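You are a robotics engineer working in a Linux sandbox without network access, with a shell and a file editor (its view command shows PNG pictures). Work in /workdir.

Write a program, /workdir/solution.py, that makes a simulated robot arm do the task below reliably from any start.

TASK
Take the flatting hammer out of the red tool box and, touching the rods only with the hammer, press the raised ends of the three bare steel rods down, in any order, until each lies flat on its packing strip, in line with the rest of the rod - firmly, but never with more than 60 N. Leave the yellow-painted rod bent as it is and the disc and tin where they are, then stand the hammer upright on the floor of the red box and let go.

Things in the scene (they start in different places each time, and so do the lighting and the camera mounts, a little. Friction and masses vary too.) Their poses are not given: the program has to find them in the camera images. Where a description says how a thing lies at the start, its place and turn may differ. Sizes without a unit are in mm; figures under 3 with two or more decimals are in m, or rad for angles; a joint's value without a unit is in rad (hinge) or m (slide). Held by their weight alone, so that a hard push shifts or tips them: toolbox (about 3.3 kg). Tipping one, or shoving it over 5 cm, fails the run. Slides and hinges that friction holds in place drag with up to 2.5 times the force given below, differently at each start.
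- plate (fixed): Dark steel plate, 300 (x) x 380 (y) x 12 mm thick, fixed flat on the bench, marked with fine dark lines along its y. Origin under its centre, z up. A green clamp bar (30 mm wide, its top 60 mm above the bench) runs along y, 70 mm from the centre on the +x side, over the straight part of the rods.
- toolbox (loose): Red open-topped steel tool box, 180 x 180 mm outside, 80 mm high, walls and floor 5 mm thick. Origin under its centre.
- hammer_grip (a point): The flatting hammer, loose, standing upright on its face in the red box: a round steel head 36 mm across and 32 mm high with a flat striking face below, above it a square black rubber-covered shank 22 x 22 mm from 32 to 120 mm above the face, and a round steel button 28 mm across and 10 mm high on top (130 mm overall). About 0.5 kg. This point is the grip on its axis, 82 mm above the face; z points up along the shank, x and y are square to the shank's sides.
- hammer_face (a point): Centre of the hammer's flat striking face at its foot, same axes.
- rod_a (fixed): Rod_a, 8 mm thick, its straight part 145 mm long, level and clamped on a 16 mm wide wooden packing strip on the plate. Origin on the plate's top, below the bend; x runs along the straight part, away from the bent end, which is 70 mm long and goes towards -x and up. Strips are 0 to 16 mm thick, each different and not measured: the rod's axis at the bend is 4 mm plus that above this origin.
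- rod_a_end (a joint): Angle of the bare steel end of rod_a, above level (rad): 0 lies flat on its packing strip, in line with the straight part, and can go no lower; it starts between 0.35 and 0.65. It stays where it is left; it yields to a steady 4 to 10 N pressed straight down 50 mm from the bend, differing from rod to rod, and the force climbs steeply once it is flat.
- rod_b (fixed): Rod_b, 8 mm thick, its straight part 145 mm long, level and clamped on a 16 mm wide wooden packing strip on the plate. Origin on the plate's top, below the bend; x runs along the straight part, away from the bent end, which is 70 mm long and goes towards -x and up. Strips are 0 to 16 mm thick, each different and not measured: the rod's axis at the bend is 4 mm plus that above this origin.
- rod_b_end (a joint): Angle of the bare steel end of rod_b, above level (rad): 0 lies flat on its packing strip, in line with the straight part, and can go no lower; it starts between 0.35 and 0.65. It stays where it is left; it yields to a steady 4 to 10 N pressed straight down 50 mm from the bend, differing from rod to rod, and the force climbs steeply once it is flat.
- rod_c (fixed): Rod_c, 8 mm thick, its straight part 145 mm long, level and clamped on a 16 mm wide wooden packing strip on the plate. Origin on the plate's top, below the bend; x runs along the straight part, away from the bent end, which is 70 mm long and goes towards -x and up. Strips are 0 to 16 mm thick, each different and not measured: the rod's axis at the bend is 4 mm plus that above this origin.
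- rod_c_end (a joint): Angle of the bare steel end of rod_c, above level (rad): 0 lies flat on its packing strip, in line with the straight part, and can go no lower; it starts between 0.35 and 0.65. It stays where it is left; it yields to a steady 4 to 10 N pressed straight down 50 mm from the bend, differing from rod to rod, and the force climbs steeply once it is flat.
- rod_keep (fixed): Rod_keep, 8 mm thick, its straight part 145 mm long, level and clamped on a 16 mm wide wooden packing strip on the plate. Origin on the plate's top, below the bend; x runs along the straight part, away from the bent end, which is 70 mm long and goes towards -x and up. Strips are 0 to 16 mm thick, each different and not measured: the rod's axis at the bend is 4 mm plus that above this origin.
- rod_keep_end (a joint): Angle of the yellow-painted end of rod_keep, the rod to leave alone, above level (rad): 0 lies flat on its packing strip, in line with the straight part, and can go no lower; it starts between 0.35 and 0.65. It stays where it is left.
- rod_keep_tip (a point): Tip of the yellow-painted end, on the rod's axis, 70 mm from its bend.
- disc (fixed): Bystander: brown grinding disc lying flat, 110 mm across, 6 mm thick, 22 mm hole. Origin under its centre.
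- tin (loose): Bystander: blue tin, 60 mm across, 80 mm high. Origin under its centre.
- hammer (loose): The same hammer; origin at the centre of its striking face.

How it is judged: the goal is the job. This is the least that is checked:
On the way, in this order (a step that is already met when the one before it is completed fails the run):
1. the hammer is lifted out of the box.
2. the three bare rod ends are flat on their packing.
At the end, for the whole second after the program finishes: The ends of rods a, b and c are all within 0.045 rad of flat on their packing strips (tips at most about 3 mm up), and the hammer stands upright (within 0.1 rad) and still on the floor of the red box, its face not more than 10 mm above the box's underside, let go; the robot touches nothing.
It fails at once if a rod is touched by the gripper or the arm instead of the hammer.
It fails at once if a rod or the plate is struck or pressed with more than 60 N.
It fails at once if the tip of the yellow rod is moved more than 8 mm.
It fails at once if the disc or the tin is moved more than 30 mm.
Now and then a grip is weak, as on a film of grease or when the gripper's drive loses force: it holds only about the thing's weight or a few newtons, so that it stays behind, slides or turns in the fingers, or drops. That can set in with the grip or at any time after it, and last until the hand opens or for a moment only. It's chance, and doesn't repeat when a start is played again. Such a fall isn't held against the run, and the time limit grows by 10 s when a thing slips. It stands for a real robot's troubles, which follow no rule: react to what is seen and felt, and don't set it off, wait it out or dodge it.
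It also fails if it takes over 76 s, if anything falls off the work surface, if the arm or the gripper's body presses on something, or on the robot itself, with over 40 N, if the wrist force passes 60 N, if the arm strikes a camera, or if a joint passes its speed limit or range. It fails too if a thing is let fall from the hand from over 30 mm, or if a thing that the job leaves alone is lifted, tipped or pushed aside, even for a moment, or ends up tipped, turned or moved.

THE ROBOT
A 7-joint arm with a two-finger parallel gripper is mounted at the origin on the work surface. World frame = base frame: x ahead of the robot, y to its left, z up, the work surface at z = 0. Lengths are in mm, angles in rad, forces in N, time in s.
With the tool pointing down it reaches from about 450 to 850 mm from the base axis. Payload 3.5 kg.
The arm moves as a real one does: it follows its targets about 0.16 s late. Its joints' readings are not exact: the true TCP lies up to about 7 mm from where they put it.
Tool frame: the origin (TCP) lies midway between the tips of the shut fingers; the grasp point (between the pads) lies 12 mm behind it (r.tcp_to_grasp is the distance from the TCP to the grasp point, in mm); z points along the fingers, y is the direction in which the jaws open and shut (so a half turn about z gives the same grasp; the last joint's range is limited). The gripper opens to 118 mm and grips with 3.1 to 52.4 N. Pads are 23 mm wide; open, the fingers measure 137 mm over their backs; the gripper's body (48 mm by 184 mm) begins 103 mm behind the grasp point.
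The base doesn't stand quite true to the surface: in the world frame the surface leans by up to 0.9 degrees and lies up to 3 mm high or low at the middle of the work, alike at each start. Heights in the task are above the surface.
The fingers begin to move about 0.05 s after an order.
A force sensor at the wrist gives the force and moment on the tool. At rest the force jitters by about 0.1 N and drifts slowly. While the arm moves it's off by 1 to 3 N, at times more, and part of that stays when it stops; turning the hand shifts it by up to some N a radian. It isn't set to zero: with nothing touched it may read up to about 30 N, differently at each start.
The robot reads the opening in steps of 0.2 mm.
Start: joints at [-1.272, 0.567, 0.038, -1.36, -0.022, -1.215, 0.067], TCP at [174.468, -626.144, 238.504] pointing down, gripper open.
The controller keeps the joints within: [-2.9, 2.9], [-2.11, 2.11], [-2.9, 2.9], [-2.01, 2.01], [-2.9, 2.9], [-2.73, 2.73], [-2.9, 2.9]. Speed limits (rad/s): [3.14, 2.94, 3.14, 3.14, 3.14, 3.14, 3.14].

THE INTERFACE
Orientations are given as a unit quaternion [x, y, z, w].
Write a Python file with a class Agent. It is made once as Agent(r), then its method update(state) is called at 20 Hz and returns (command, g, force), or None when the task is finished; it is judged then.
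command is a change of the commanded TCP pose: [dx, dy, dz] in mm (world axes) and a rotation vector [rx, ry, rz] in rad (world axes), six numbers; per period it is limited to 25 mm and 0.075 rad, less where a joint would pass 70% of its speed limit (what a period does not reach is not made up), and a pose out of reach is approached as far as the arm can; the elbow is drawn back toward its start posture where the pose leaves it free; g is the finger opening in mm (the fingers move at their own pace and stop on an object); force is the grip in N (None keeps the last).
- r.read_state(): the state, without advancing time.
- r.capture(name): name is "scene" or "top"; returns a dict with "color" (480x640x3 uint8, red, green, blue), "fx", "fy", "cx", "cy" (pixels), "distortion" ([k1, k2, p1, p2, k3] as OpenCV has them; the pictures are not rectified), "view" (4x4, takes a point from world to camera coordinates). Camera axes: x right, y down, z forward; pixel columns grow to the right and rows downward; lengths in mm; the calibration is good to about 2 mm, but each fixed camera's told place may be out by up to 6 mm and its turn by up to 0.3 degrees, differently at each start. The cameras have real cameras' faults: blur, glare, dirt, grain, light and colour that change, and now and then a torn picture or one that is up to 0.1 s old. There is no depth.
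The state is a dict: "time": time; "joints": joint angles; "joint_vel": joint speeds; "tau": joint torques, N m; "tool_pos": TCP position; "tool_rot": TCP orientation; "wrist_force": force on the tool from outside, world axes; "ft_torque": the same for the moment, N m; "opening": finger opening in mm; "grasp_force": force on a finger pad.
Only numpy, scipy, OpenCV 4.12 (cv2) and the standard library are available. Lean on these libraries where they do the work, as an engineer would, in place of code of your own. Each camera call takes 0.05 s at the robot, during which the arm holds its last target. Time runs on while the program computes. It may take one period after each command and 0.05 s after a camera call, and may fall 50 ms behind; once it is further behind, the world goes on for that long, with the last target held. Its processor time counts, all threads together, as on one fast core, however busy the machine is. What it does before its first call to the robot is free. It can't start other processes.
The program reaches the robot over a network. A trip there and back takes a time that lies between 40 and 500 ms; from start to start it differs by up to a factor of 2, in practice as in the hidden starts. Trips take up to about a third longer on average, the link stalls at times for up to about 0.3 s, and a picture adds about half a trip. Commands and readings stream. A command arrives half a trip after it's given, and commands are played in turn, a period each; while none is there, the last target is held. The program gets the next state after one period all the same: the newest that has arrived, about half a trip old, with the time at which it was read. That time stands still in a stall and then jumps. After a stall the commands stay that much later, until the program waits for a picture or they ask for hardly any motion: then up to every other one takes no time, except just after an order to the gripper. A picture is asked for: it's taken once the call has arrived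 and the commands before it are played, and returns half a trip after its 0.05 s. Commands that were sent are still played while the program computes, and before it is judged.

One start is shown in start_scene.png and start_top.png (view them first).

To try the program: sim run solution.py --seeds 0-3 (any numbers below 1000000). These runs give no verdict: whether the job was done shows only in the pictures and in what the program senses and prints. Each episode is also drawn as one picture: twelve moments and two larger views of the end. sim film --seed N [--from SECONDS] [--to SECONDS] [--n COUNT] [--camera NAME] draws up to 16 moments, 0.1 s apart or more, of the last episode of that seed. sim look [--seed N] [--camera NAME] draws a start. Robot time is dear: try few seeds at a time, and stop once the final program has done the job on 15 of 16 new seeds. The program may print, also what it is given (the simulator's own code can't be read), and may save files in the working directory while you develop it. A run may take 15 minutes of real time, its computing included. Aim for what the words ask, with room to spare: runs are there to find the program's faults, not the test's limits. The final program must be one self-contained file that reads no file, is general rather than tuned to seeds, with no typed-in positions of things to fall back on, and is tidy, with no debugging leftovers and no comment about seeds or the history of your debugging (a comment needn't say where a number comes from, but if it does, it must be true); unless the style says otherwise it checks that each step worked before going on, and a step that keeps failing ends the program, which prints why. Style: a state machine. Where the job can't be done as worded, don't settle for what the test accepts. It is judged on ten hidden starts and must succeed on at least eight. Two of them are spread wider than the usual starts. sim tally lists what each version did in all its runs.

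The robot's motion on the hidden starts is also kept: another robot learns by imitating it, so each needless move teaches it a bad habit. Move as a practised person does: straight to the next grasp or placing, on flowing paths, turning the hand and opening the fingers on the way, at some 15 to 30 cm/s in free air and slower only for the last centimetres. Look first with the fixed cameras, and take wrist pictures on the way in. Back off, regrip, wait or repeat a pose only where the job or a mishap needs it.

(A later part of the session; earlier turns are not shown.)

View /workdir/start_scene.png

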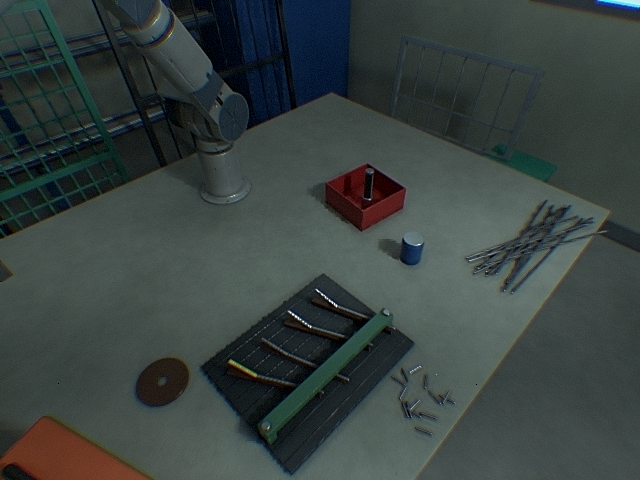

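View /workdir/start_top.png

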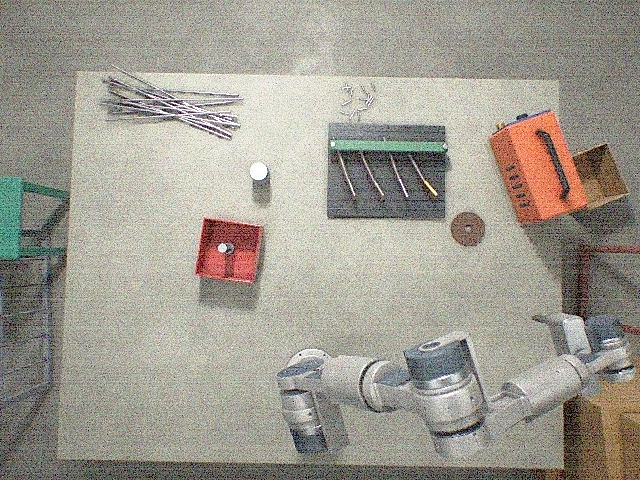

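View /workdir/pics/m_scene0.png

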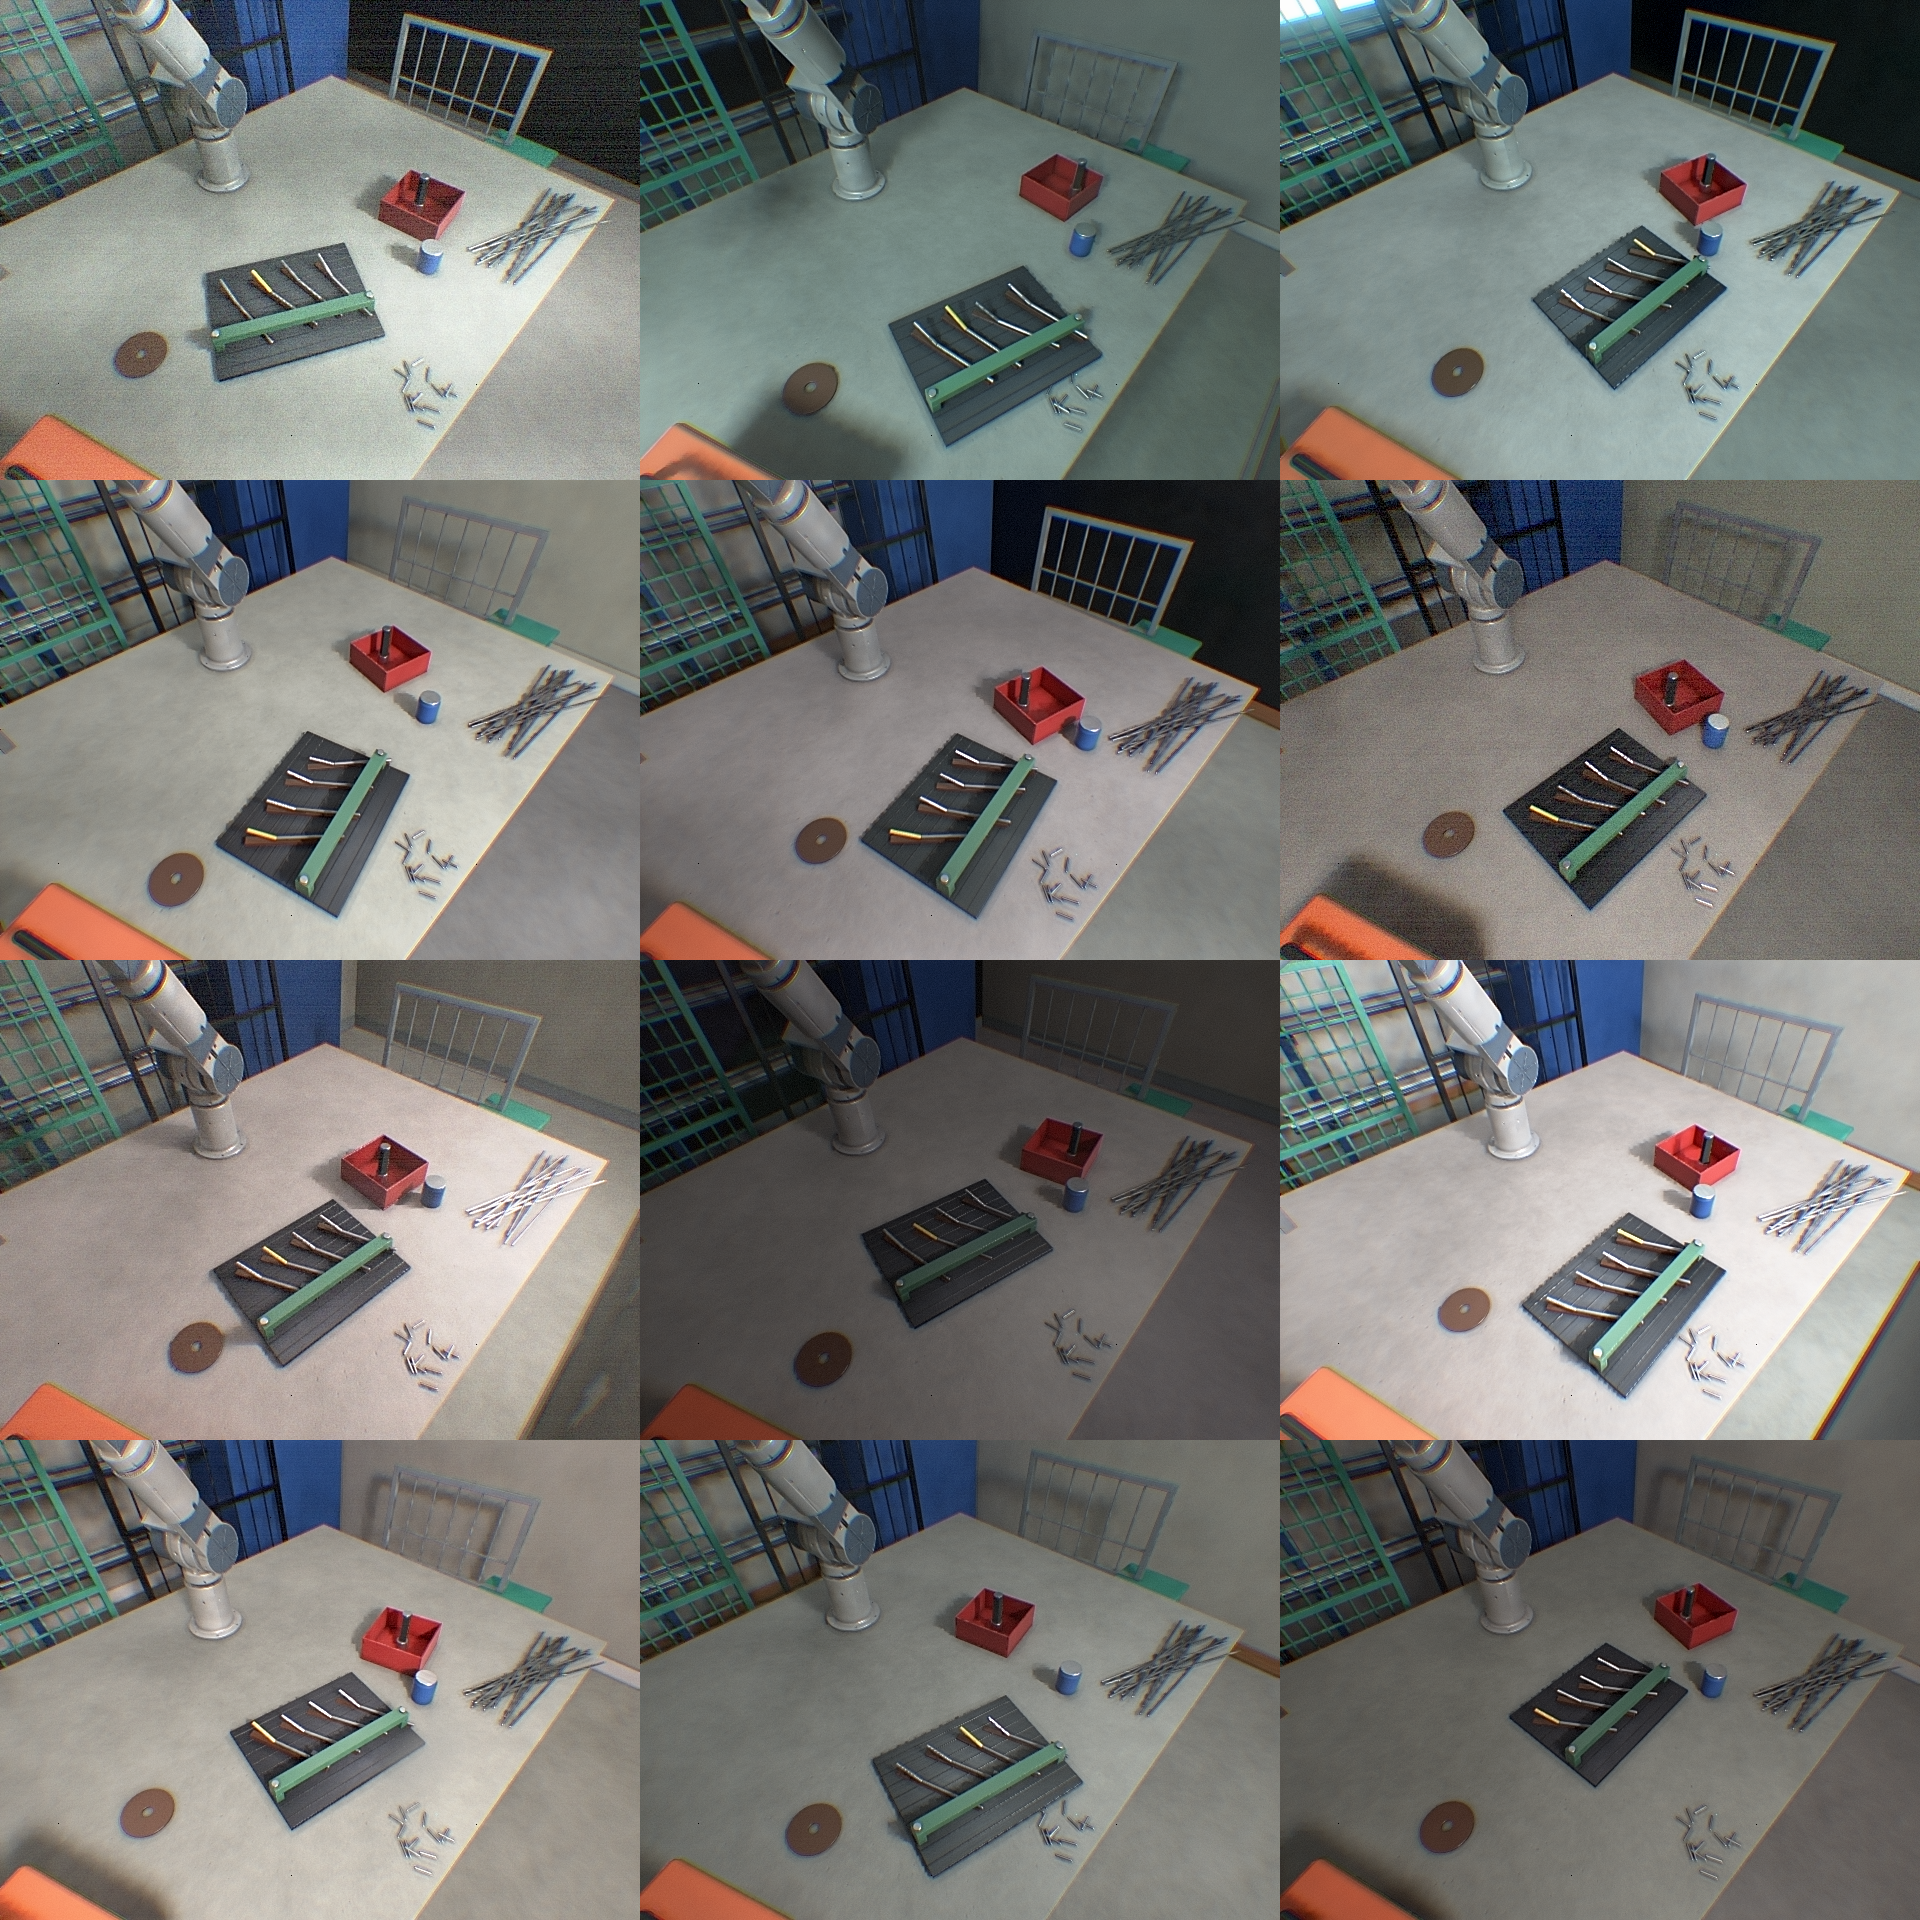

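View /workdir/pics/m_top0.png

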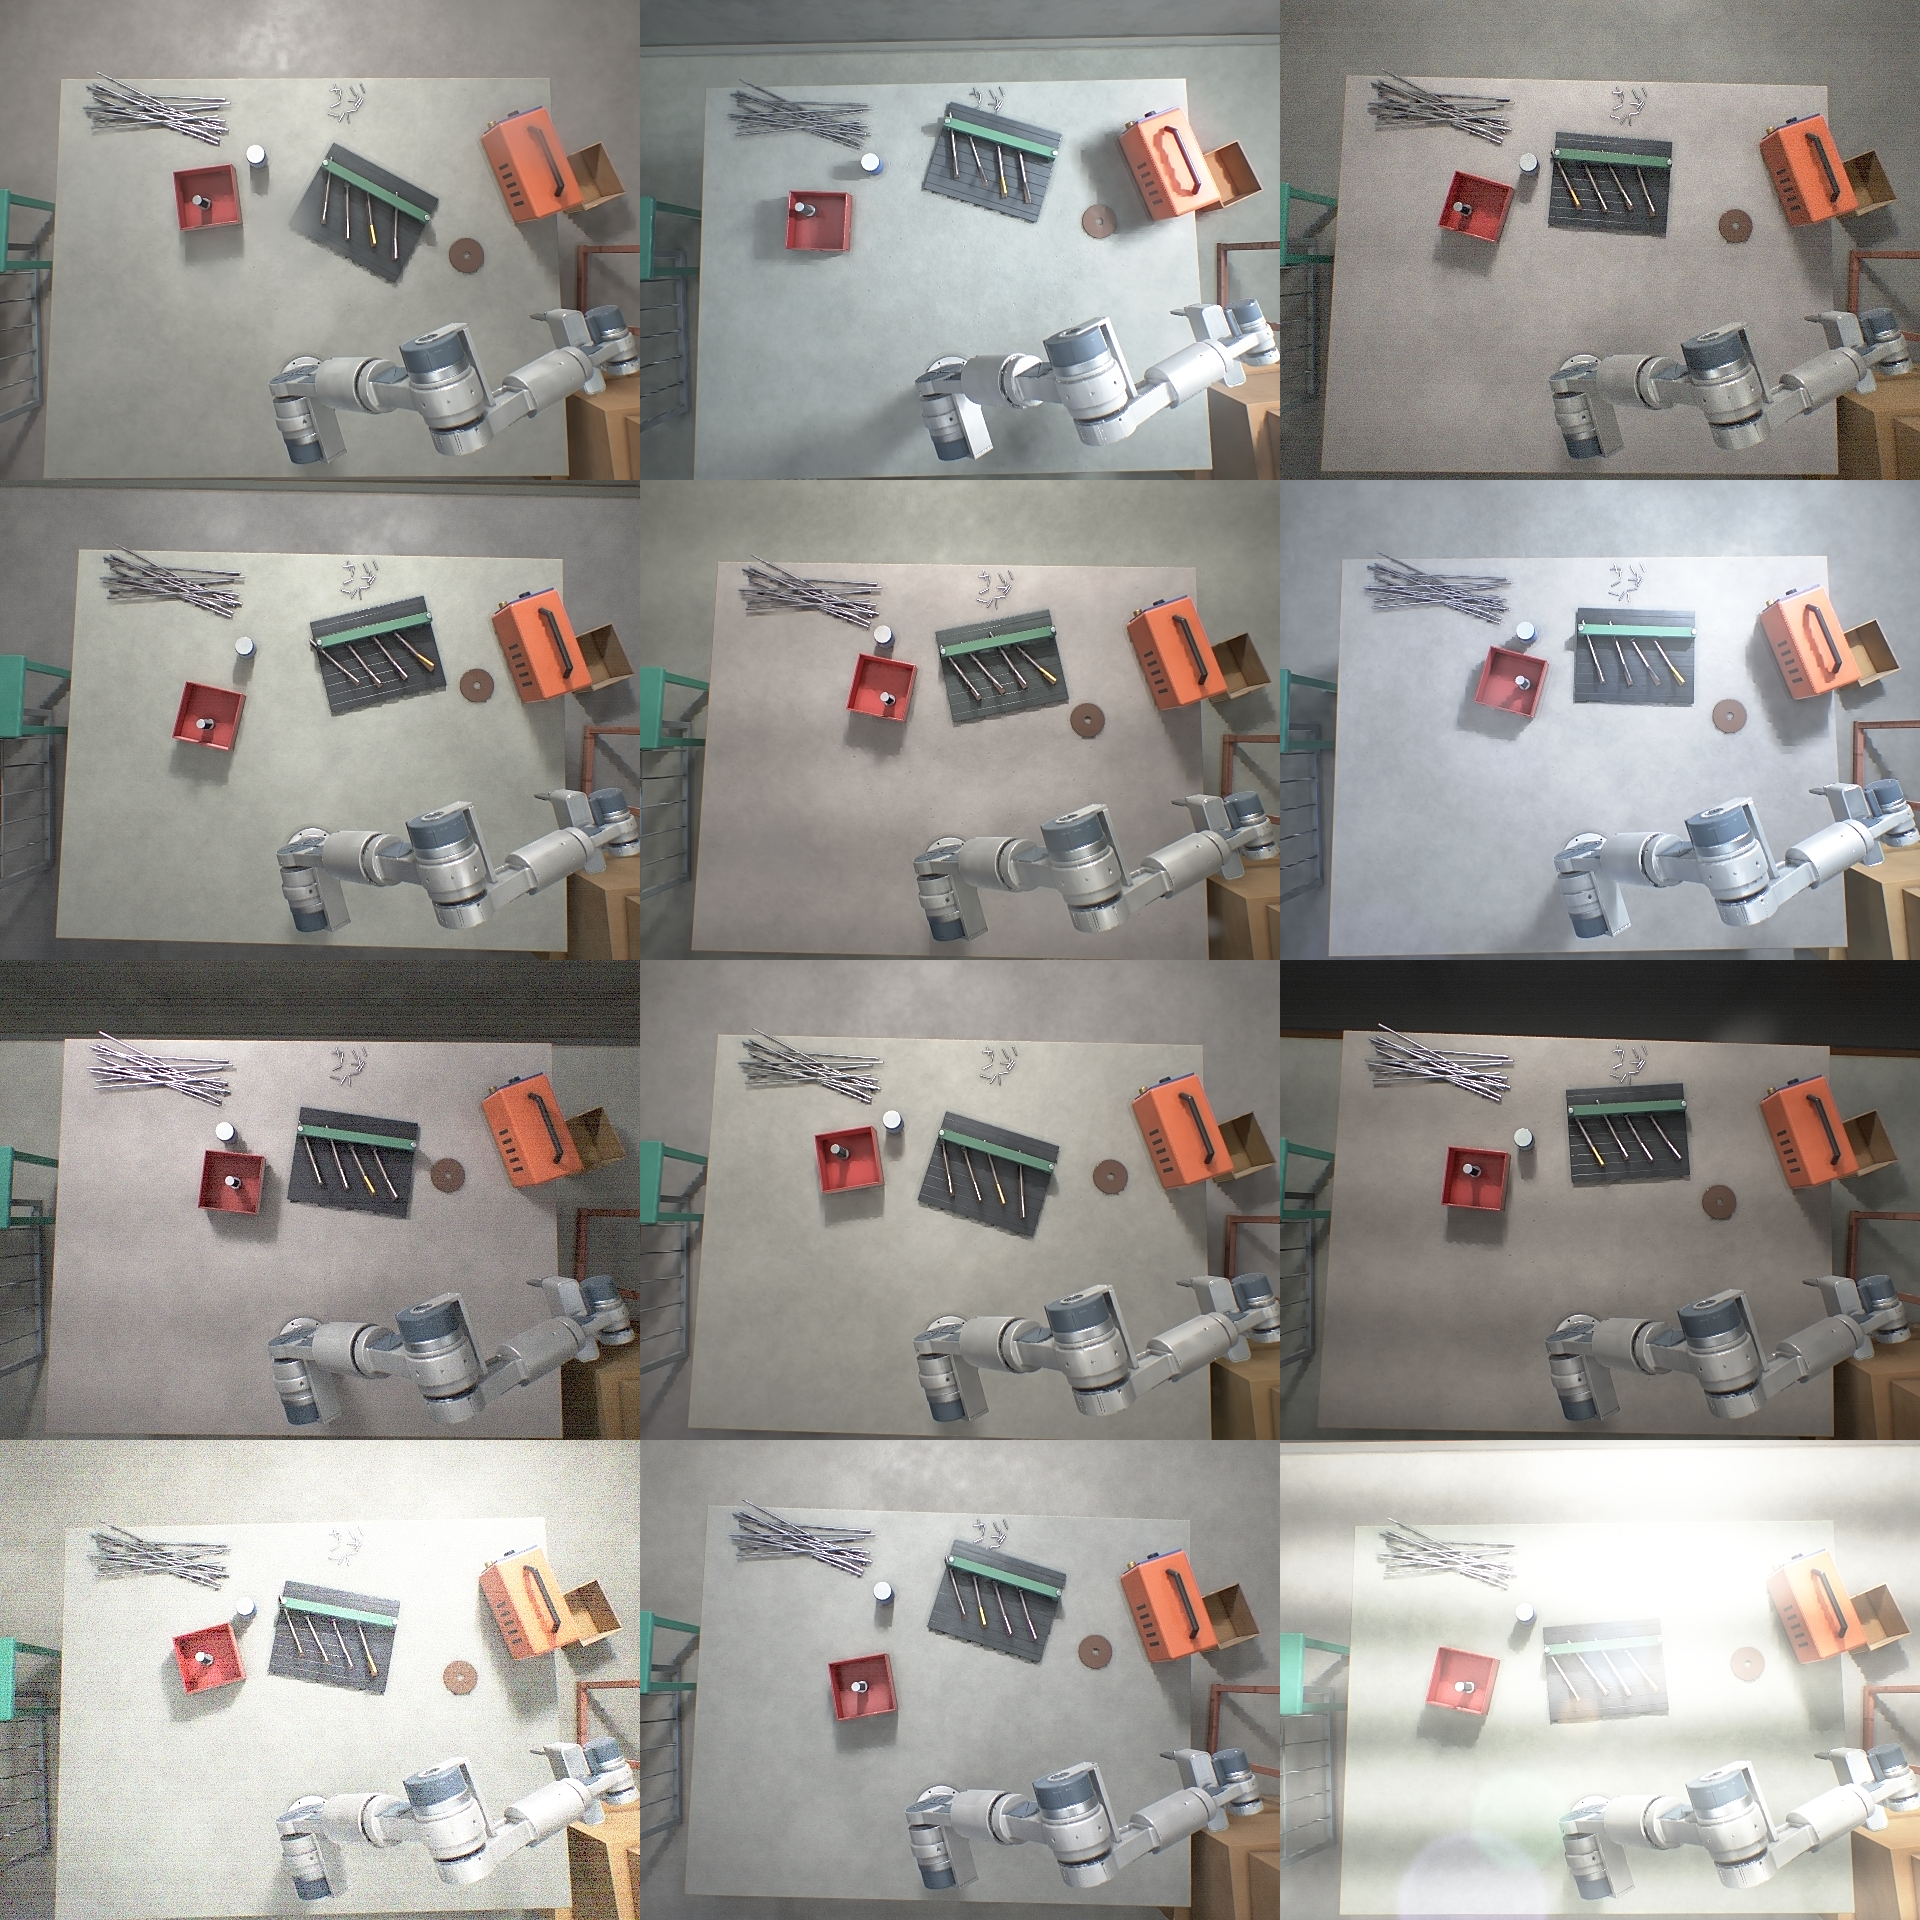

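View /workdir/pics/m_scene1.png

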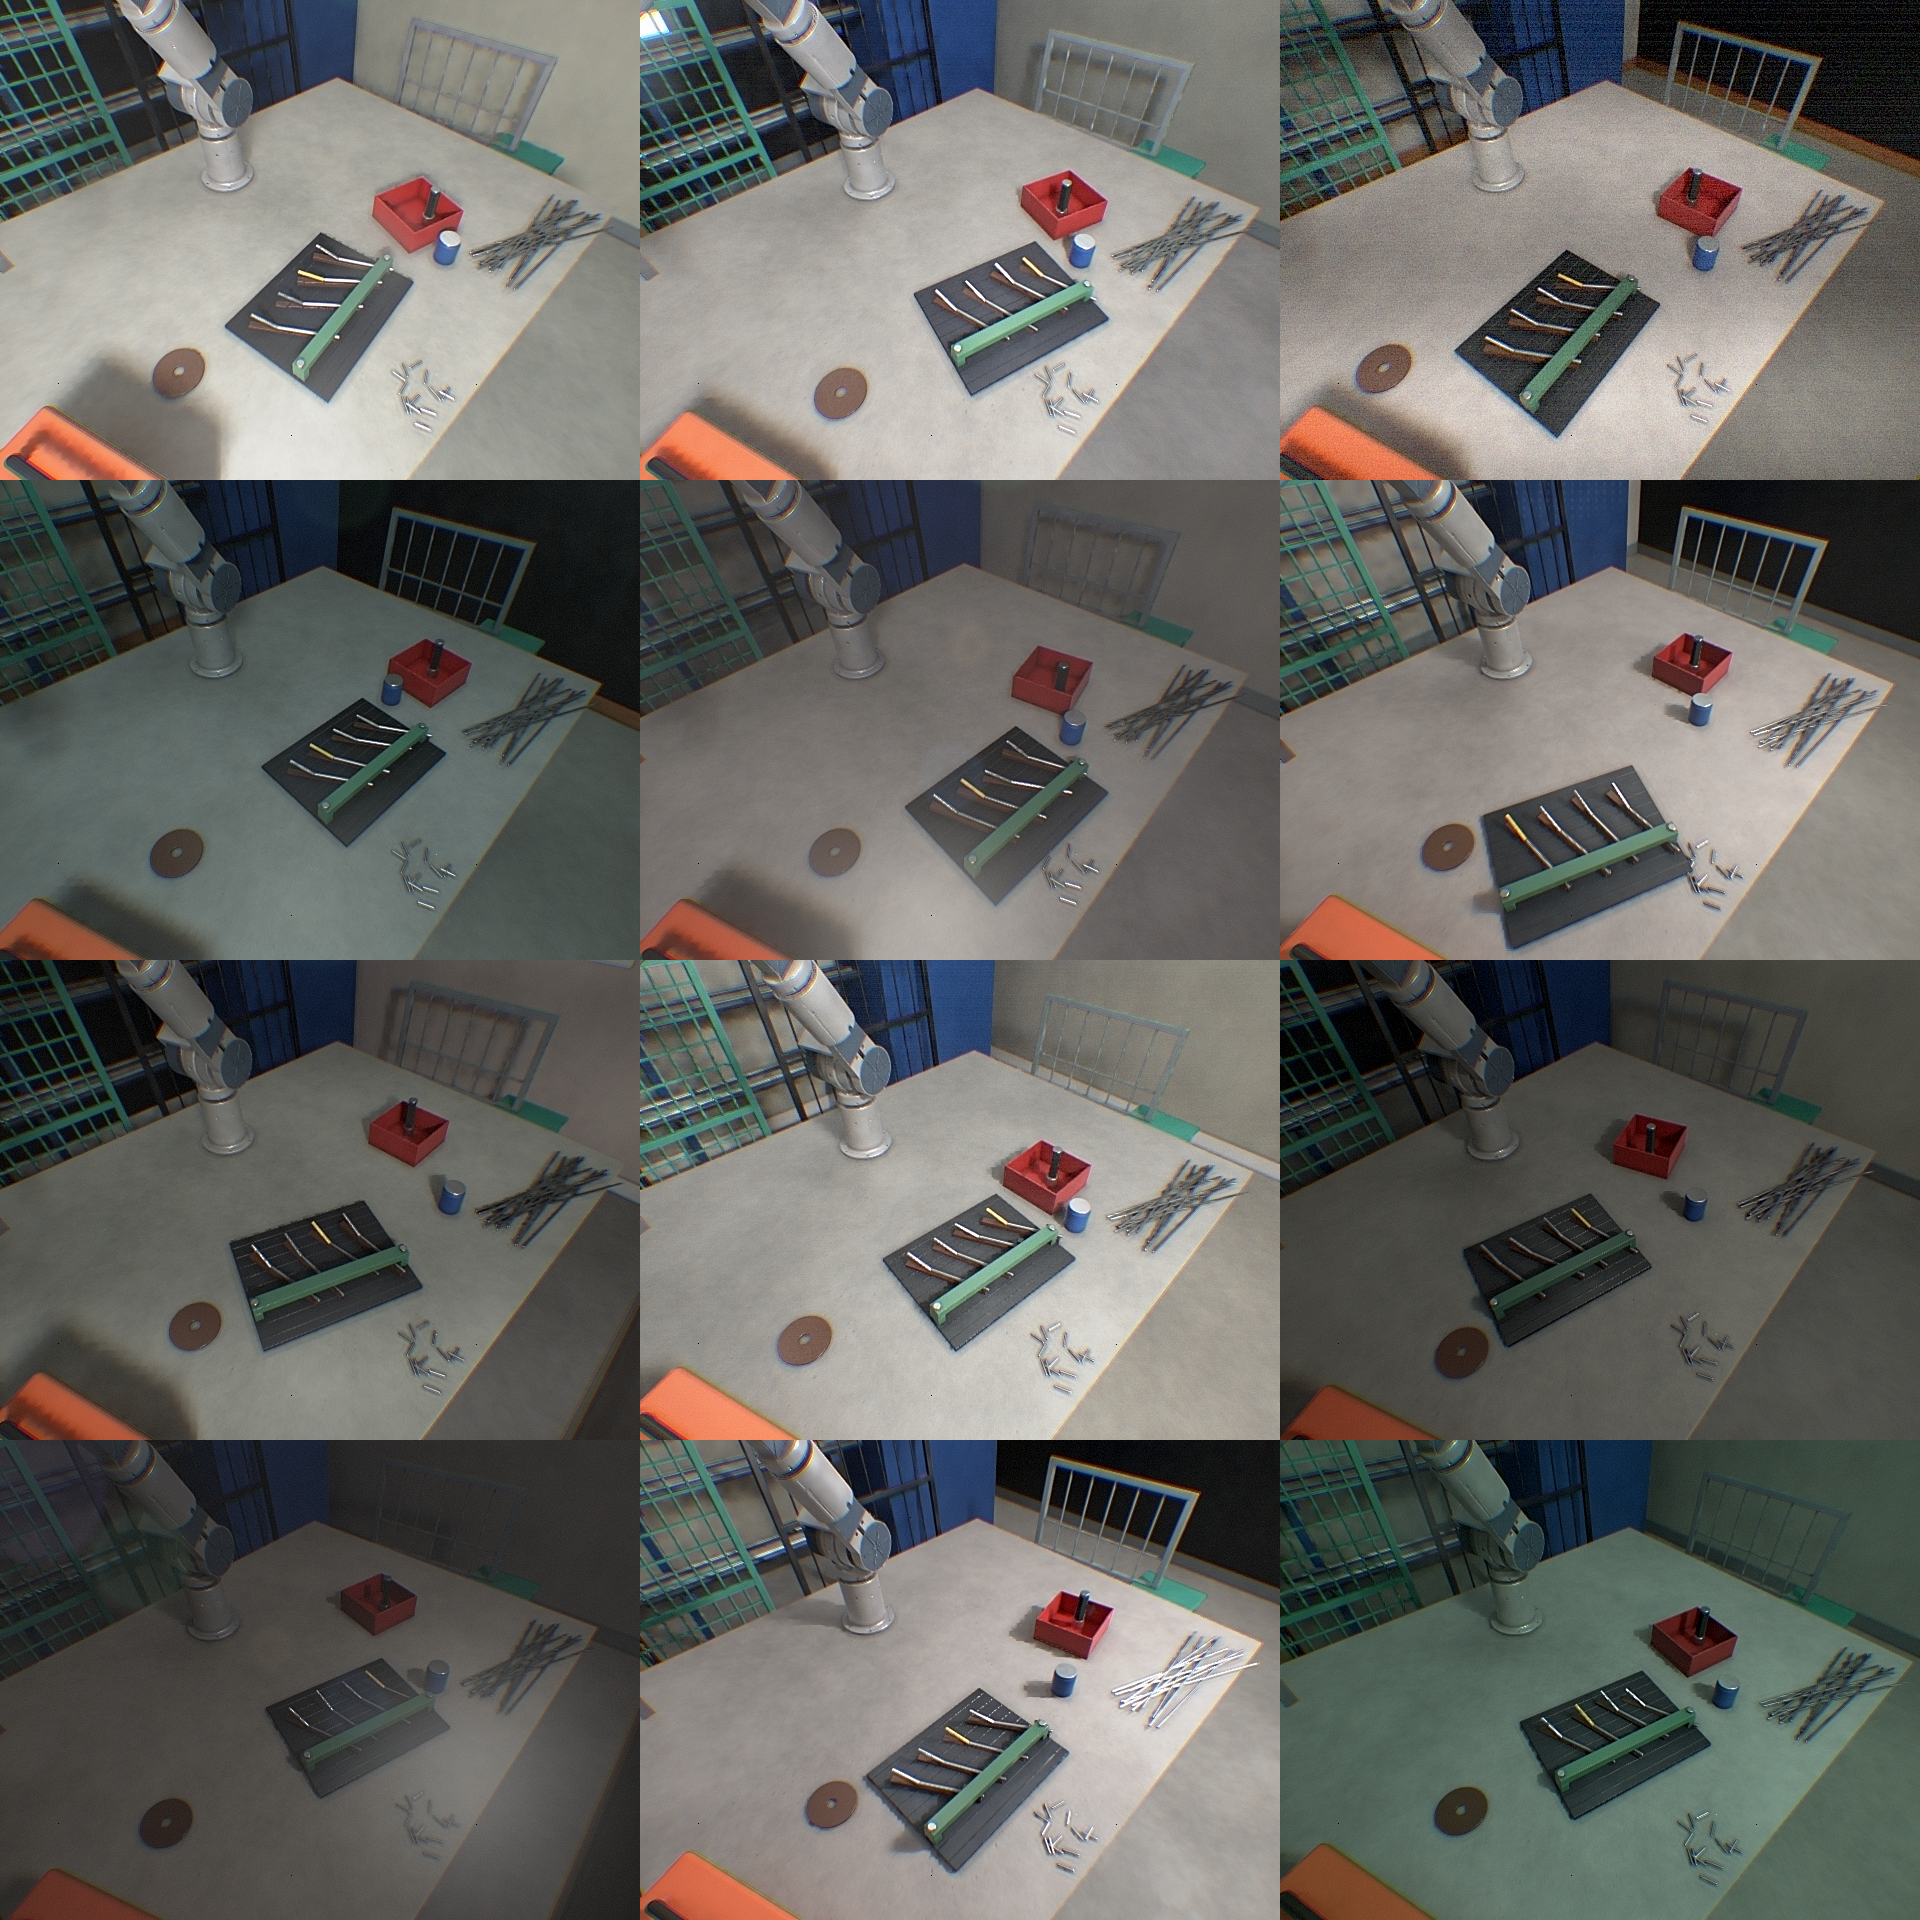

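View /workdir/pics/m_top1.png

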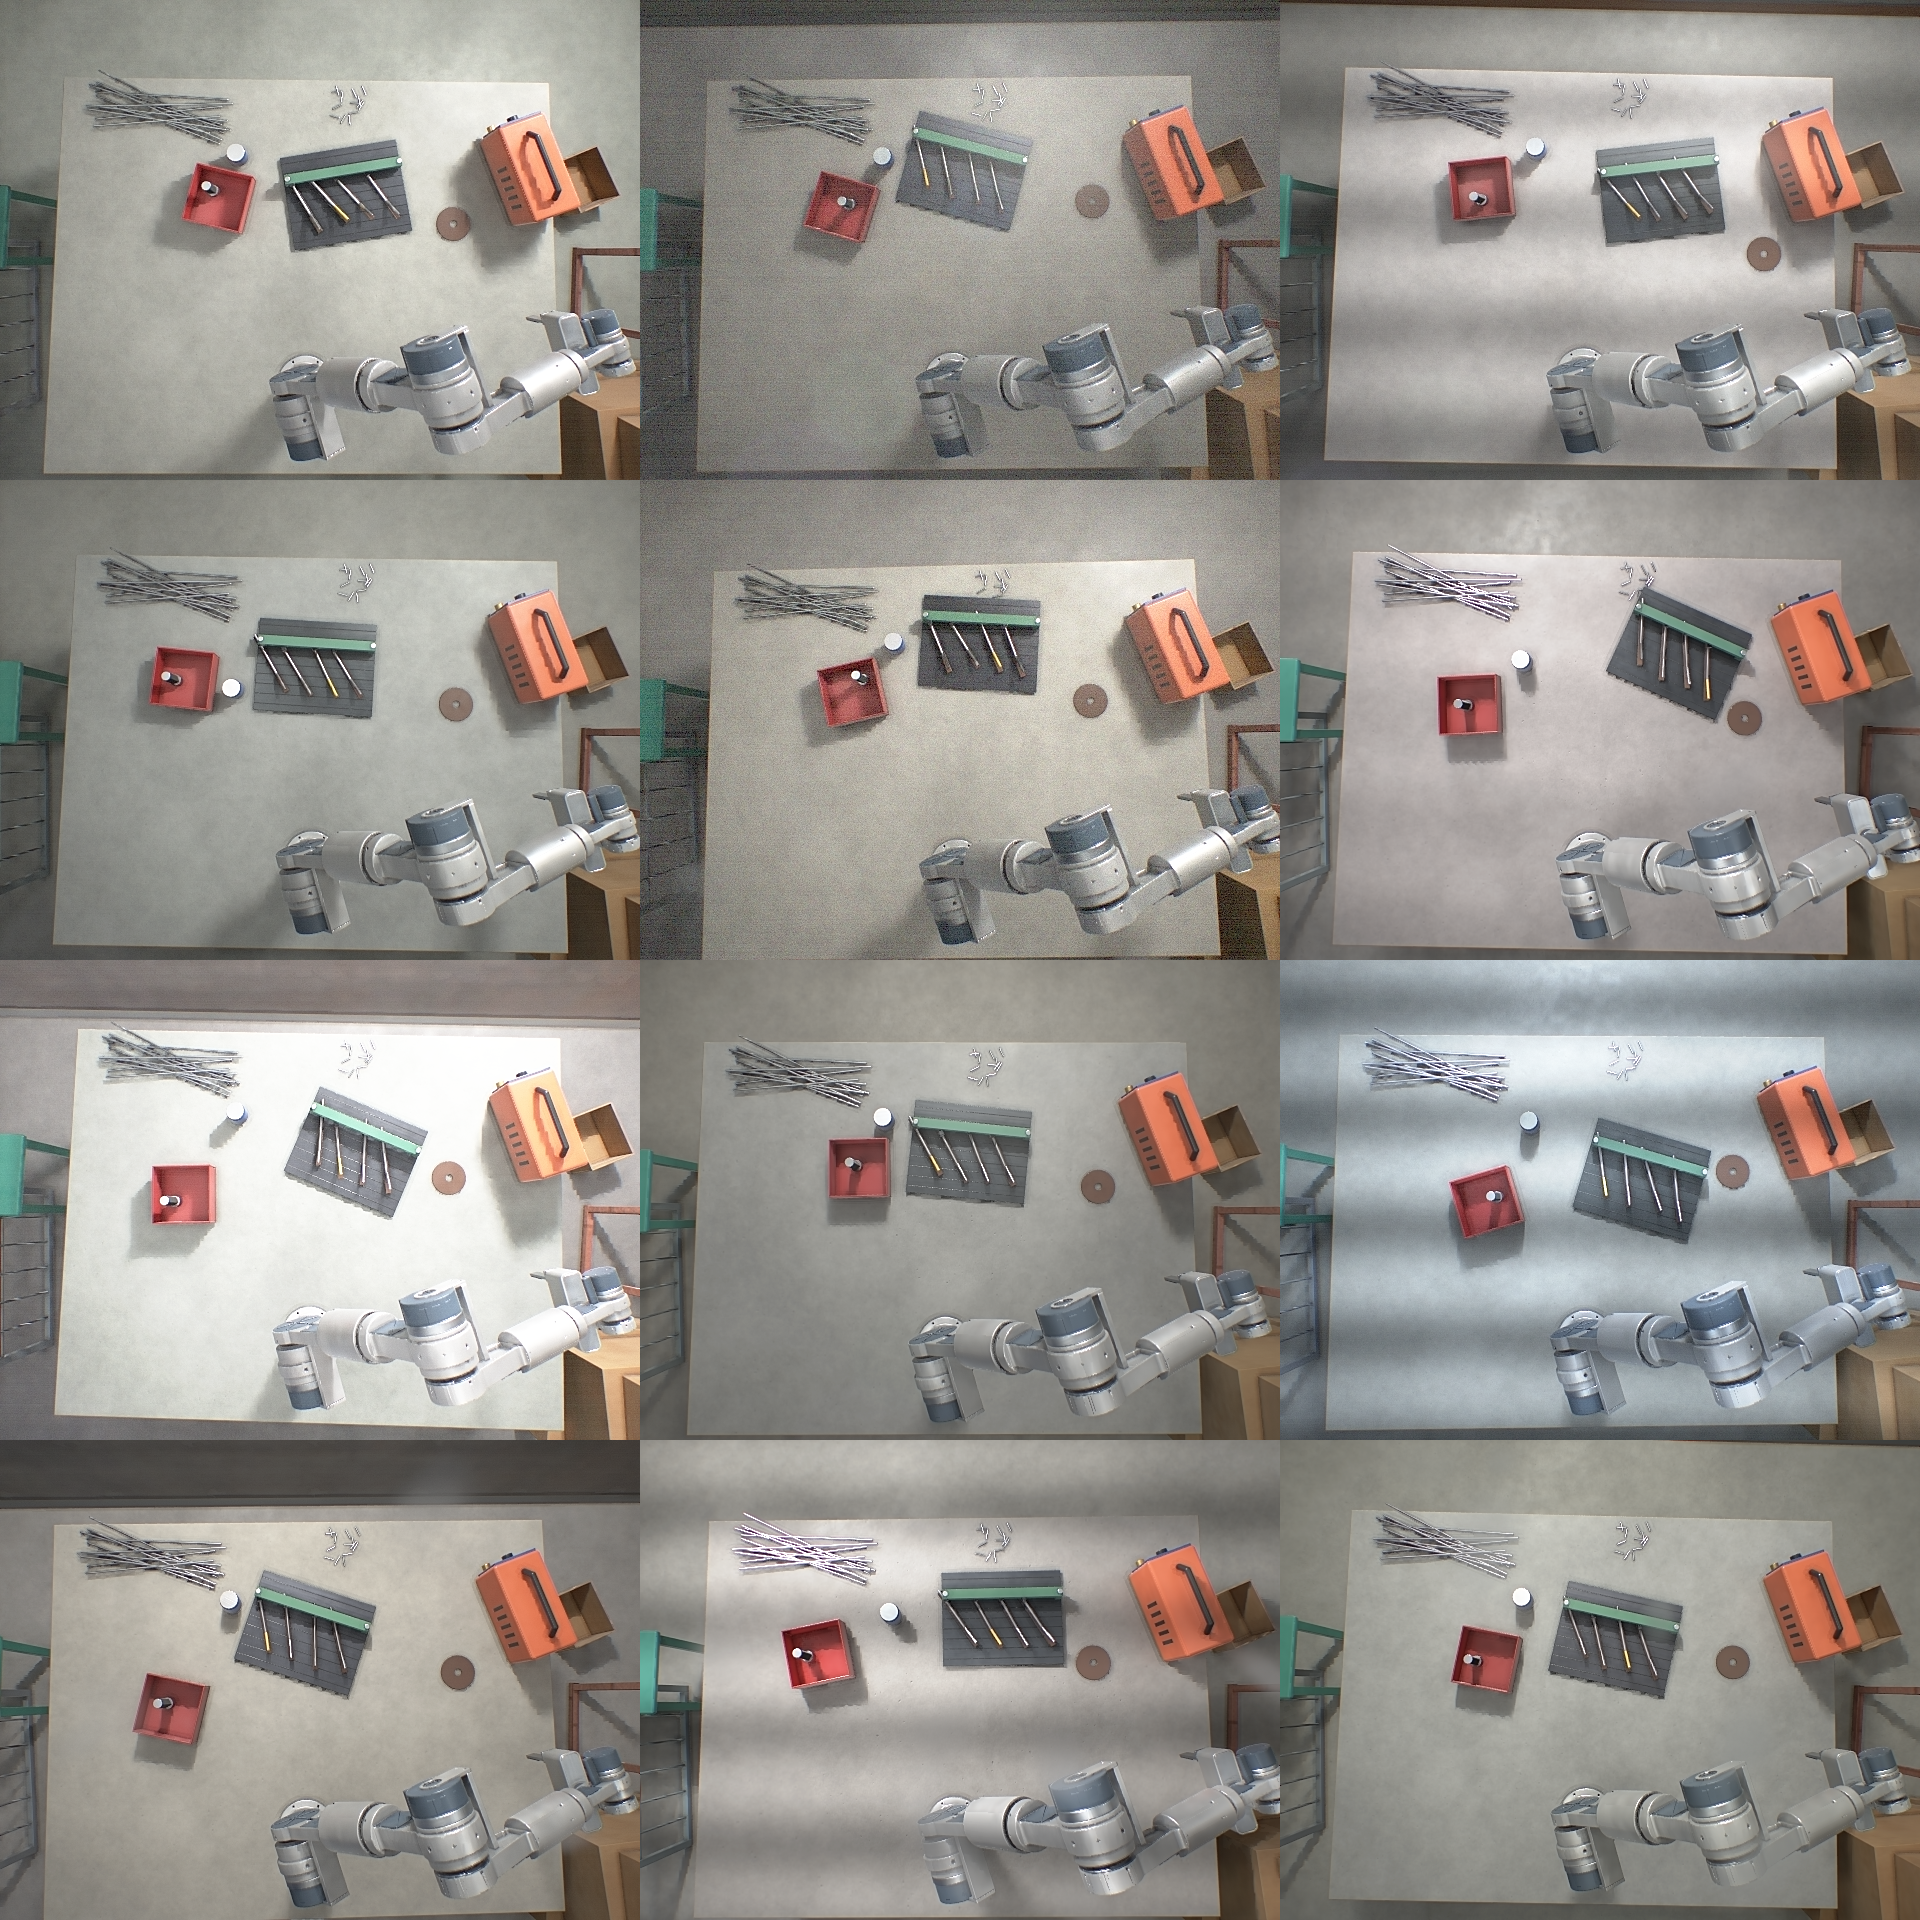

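```bash
cd /workdir; cat > zoom.py <<'E'
import pickle,cv2,numpy as np,glob
D=[pickle.load(open(f,'rb')) for f in sorted(glob.glob('data/g*.pkl'))]
def crop(i,n,x,y,w,h,k,j=None):
    im=np.mean([c['color'] for c in D[i][n]],0) if j is None else D[i][n][j]['color'].astype(float)
    im=im[y:y+h,x:x+w,::-1]; im=im*255/np.percentile(im,99.5)
    return cv2.resize(np.clip(im,0,255).astype(np.uint8),None,fx=k,fy=k,interpolation=cv2.INTER_CUBIC)
cv2.imwrite('pics/z1.png',np.hstack([crop(3,'scene',205,240,220,210,4),crop(3,'top',300,105,168,140,6)]))
a=[crop(3,'scene',345,135,90,90,6),crop(12,'scene',372,168,90,90,6),crop(21,'scene',335,120,90,90,6)]
b=[crop(3,'top',165,190,90,90,6),crop(12,'top',172,155,90,90,6),crop(21,'top',128,225,90,90,6)]
cv2.imwrite('pics/z2.png',np.vstack([np.hstack(a),np.hstack(b)]))
E
python3 zoom.py
```

View /workdir/pics/z1.png

View /workdir/pics/z2.png

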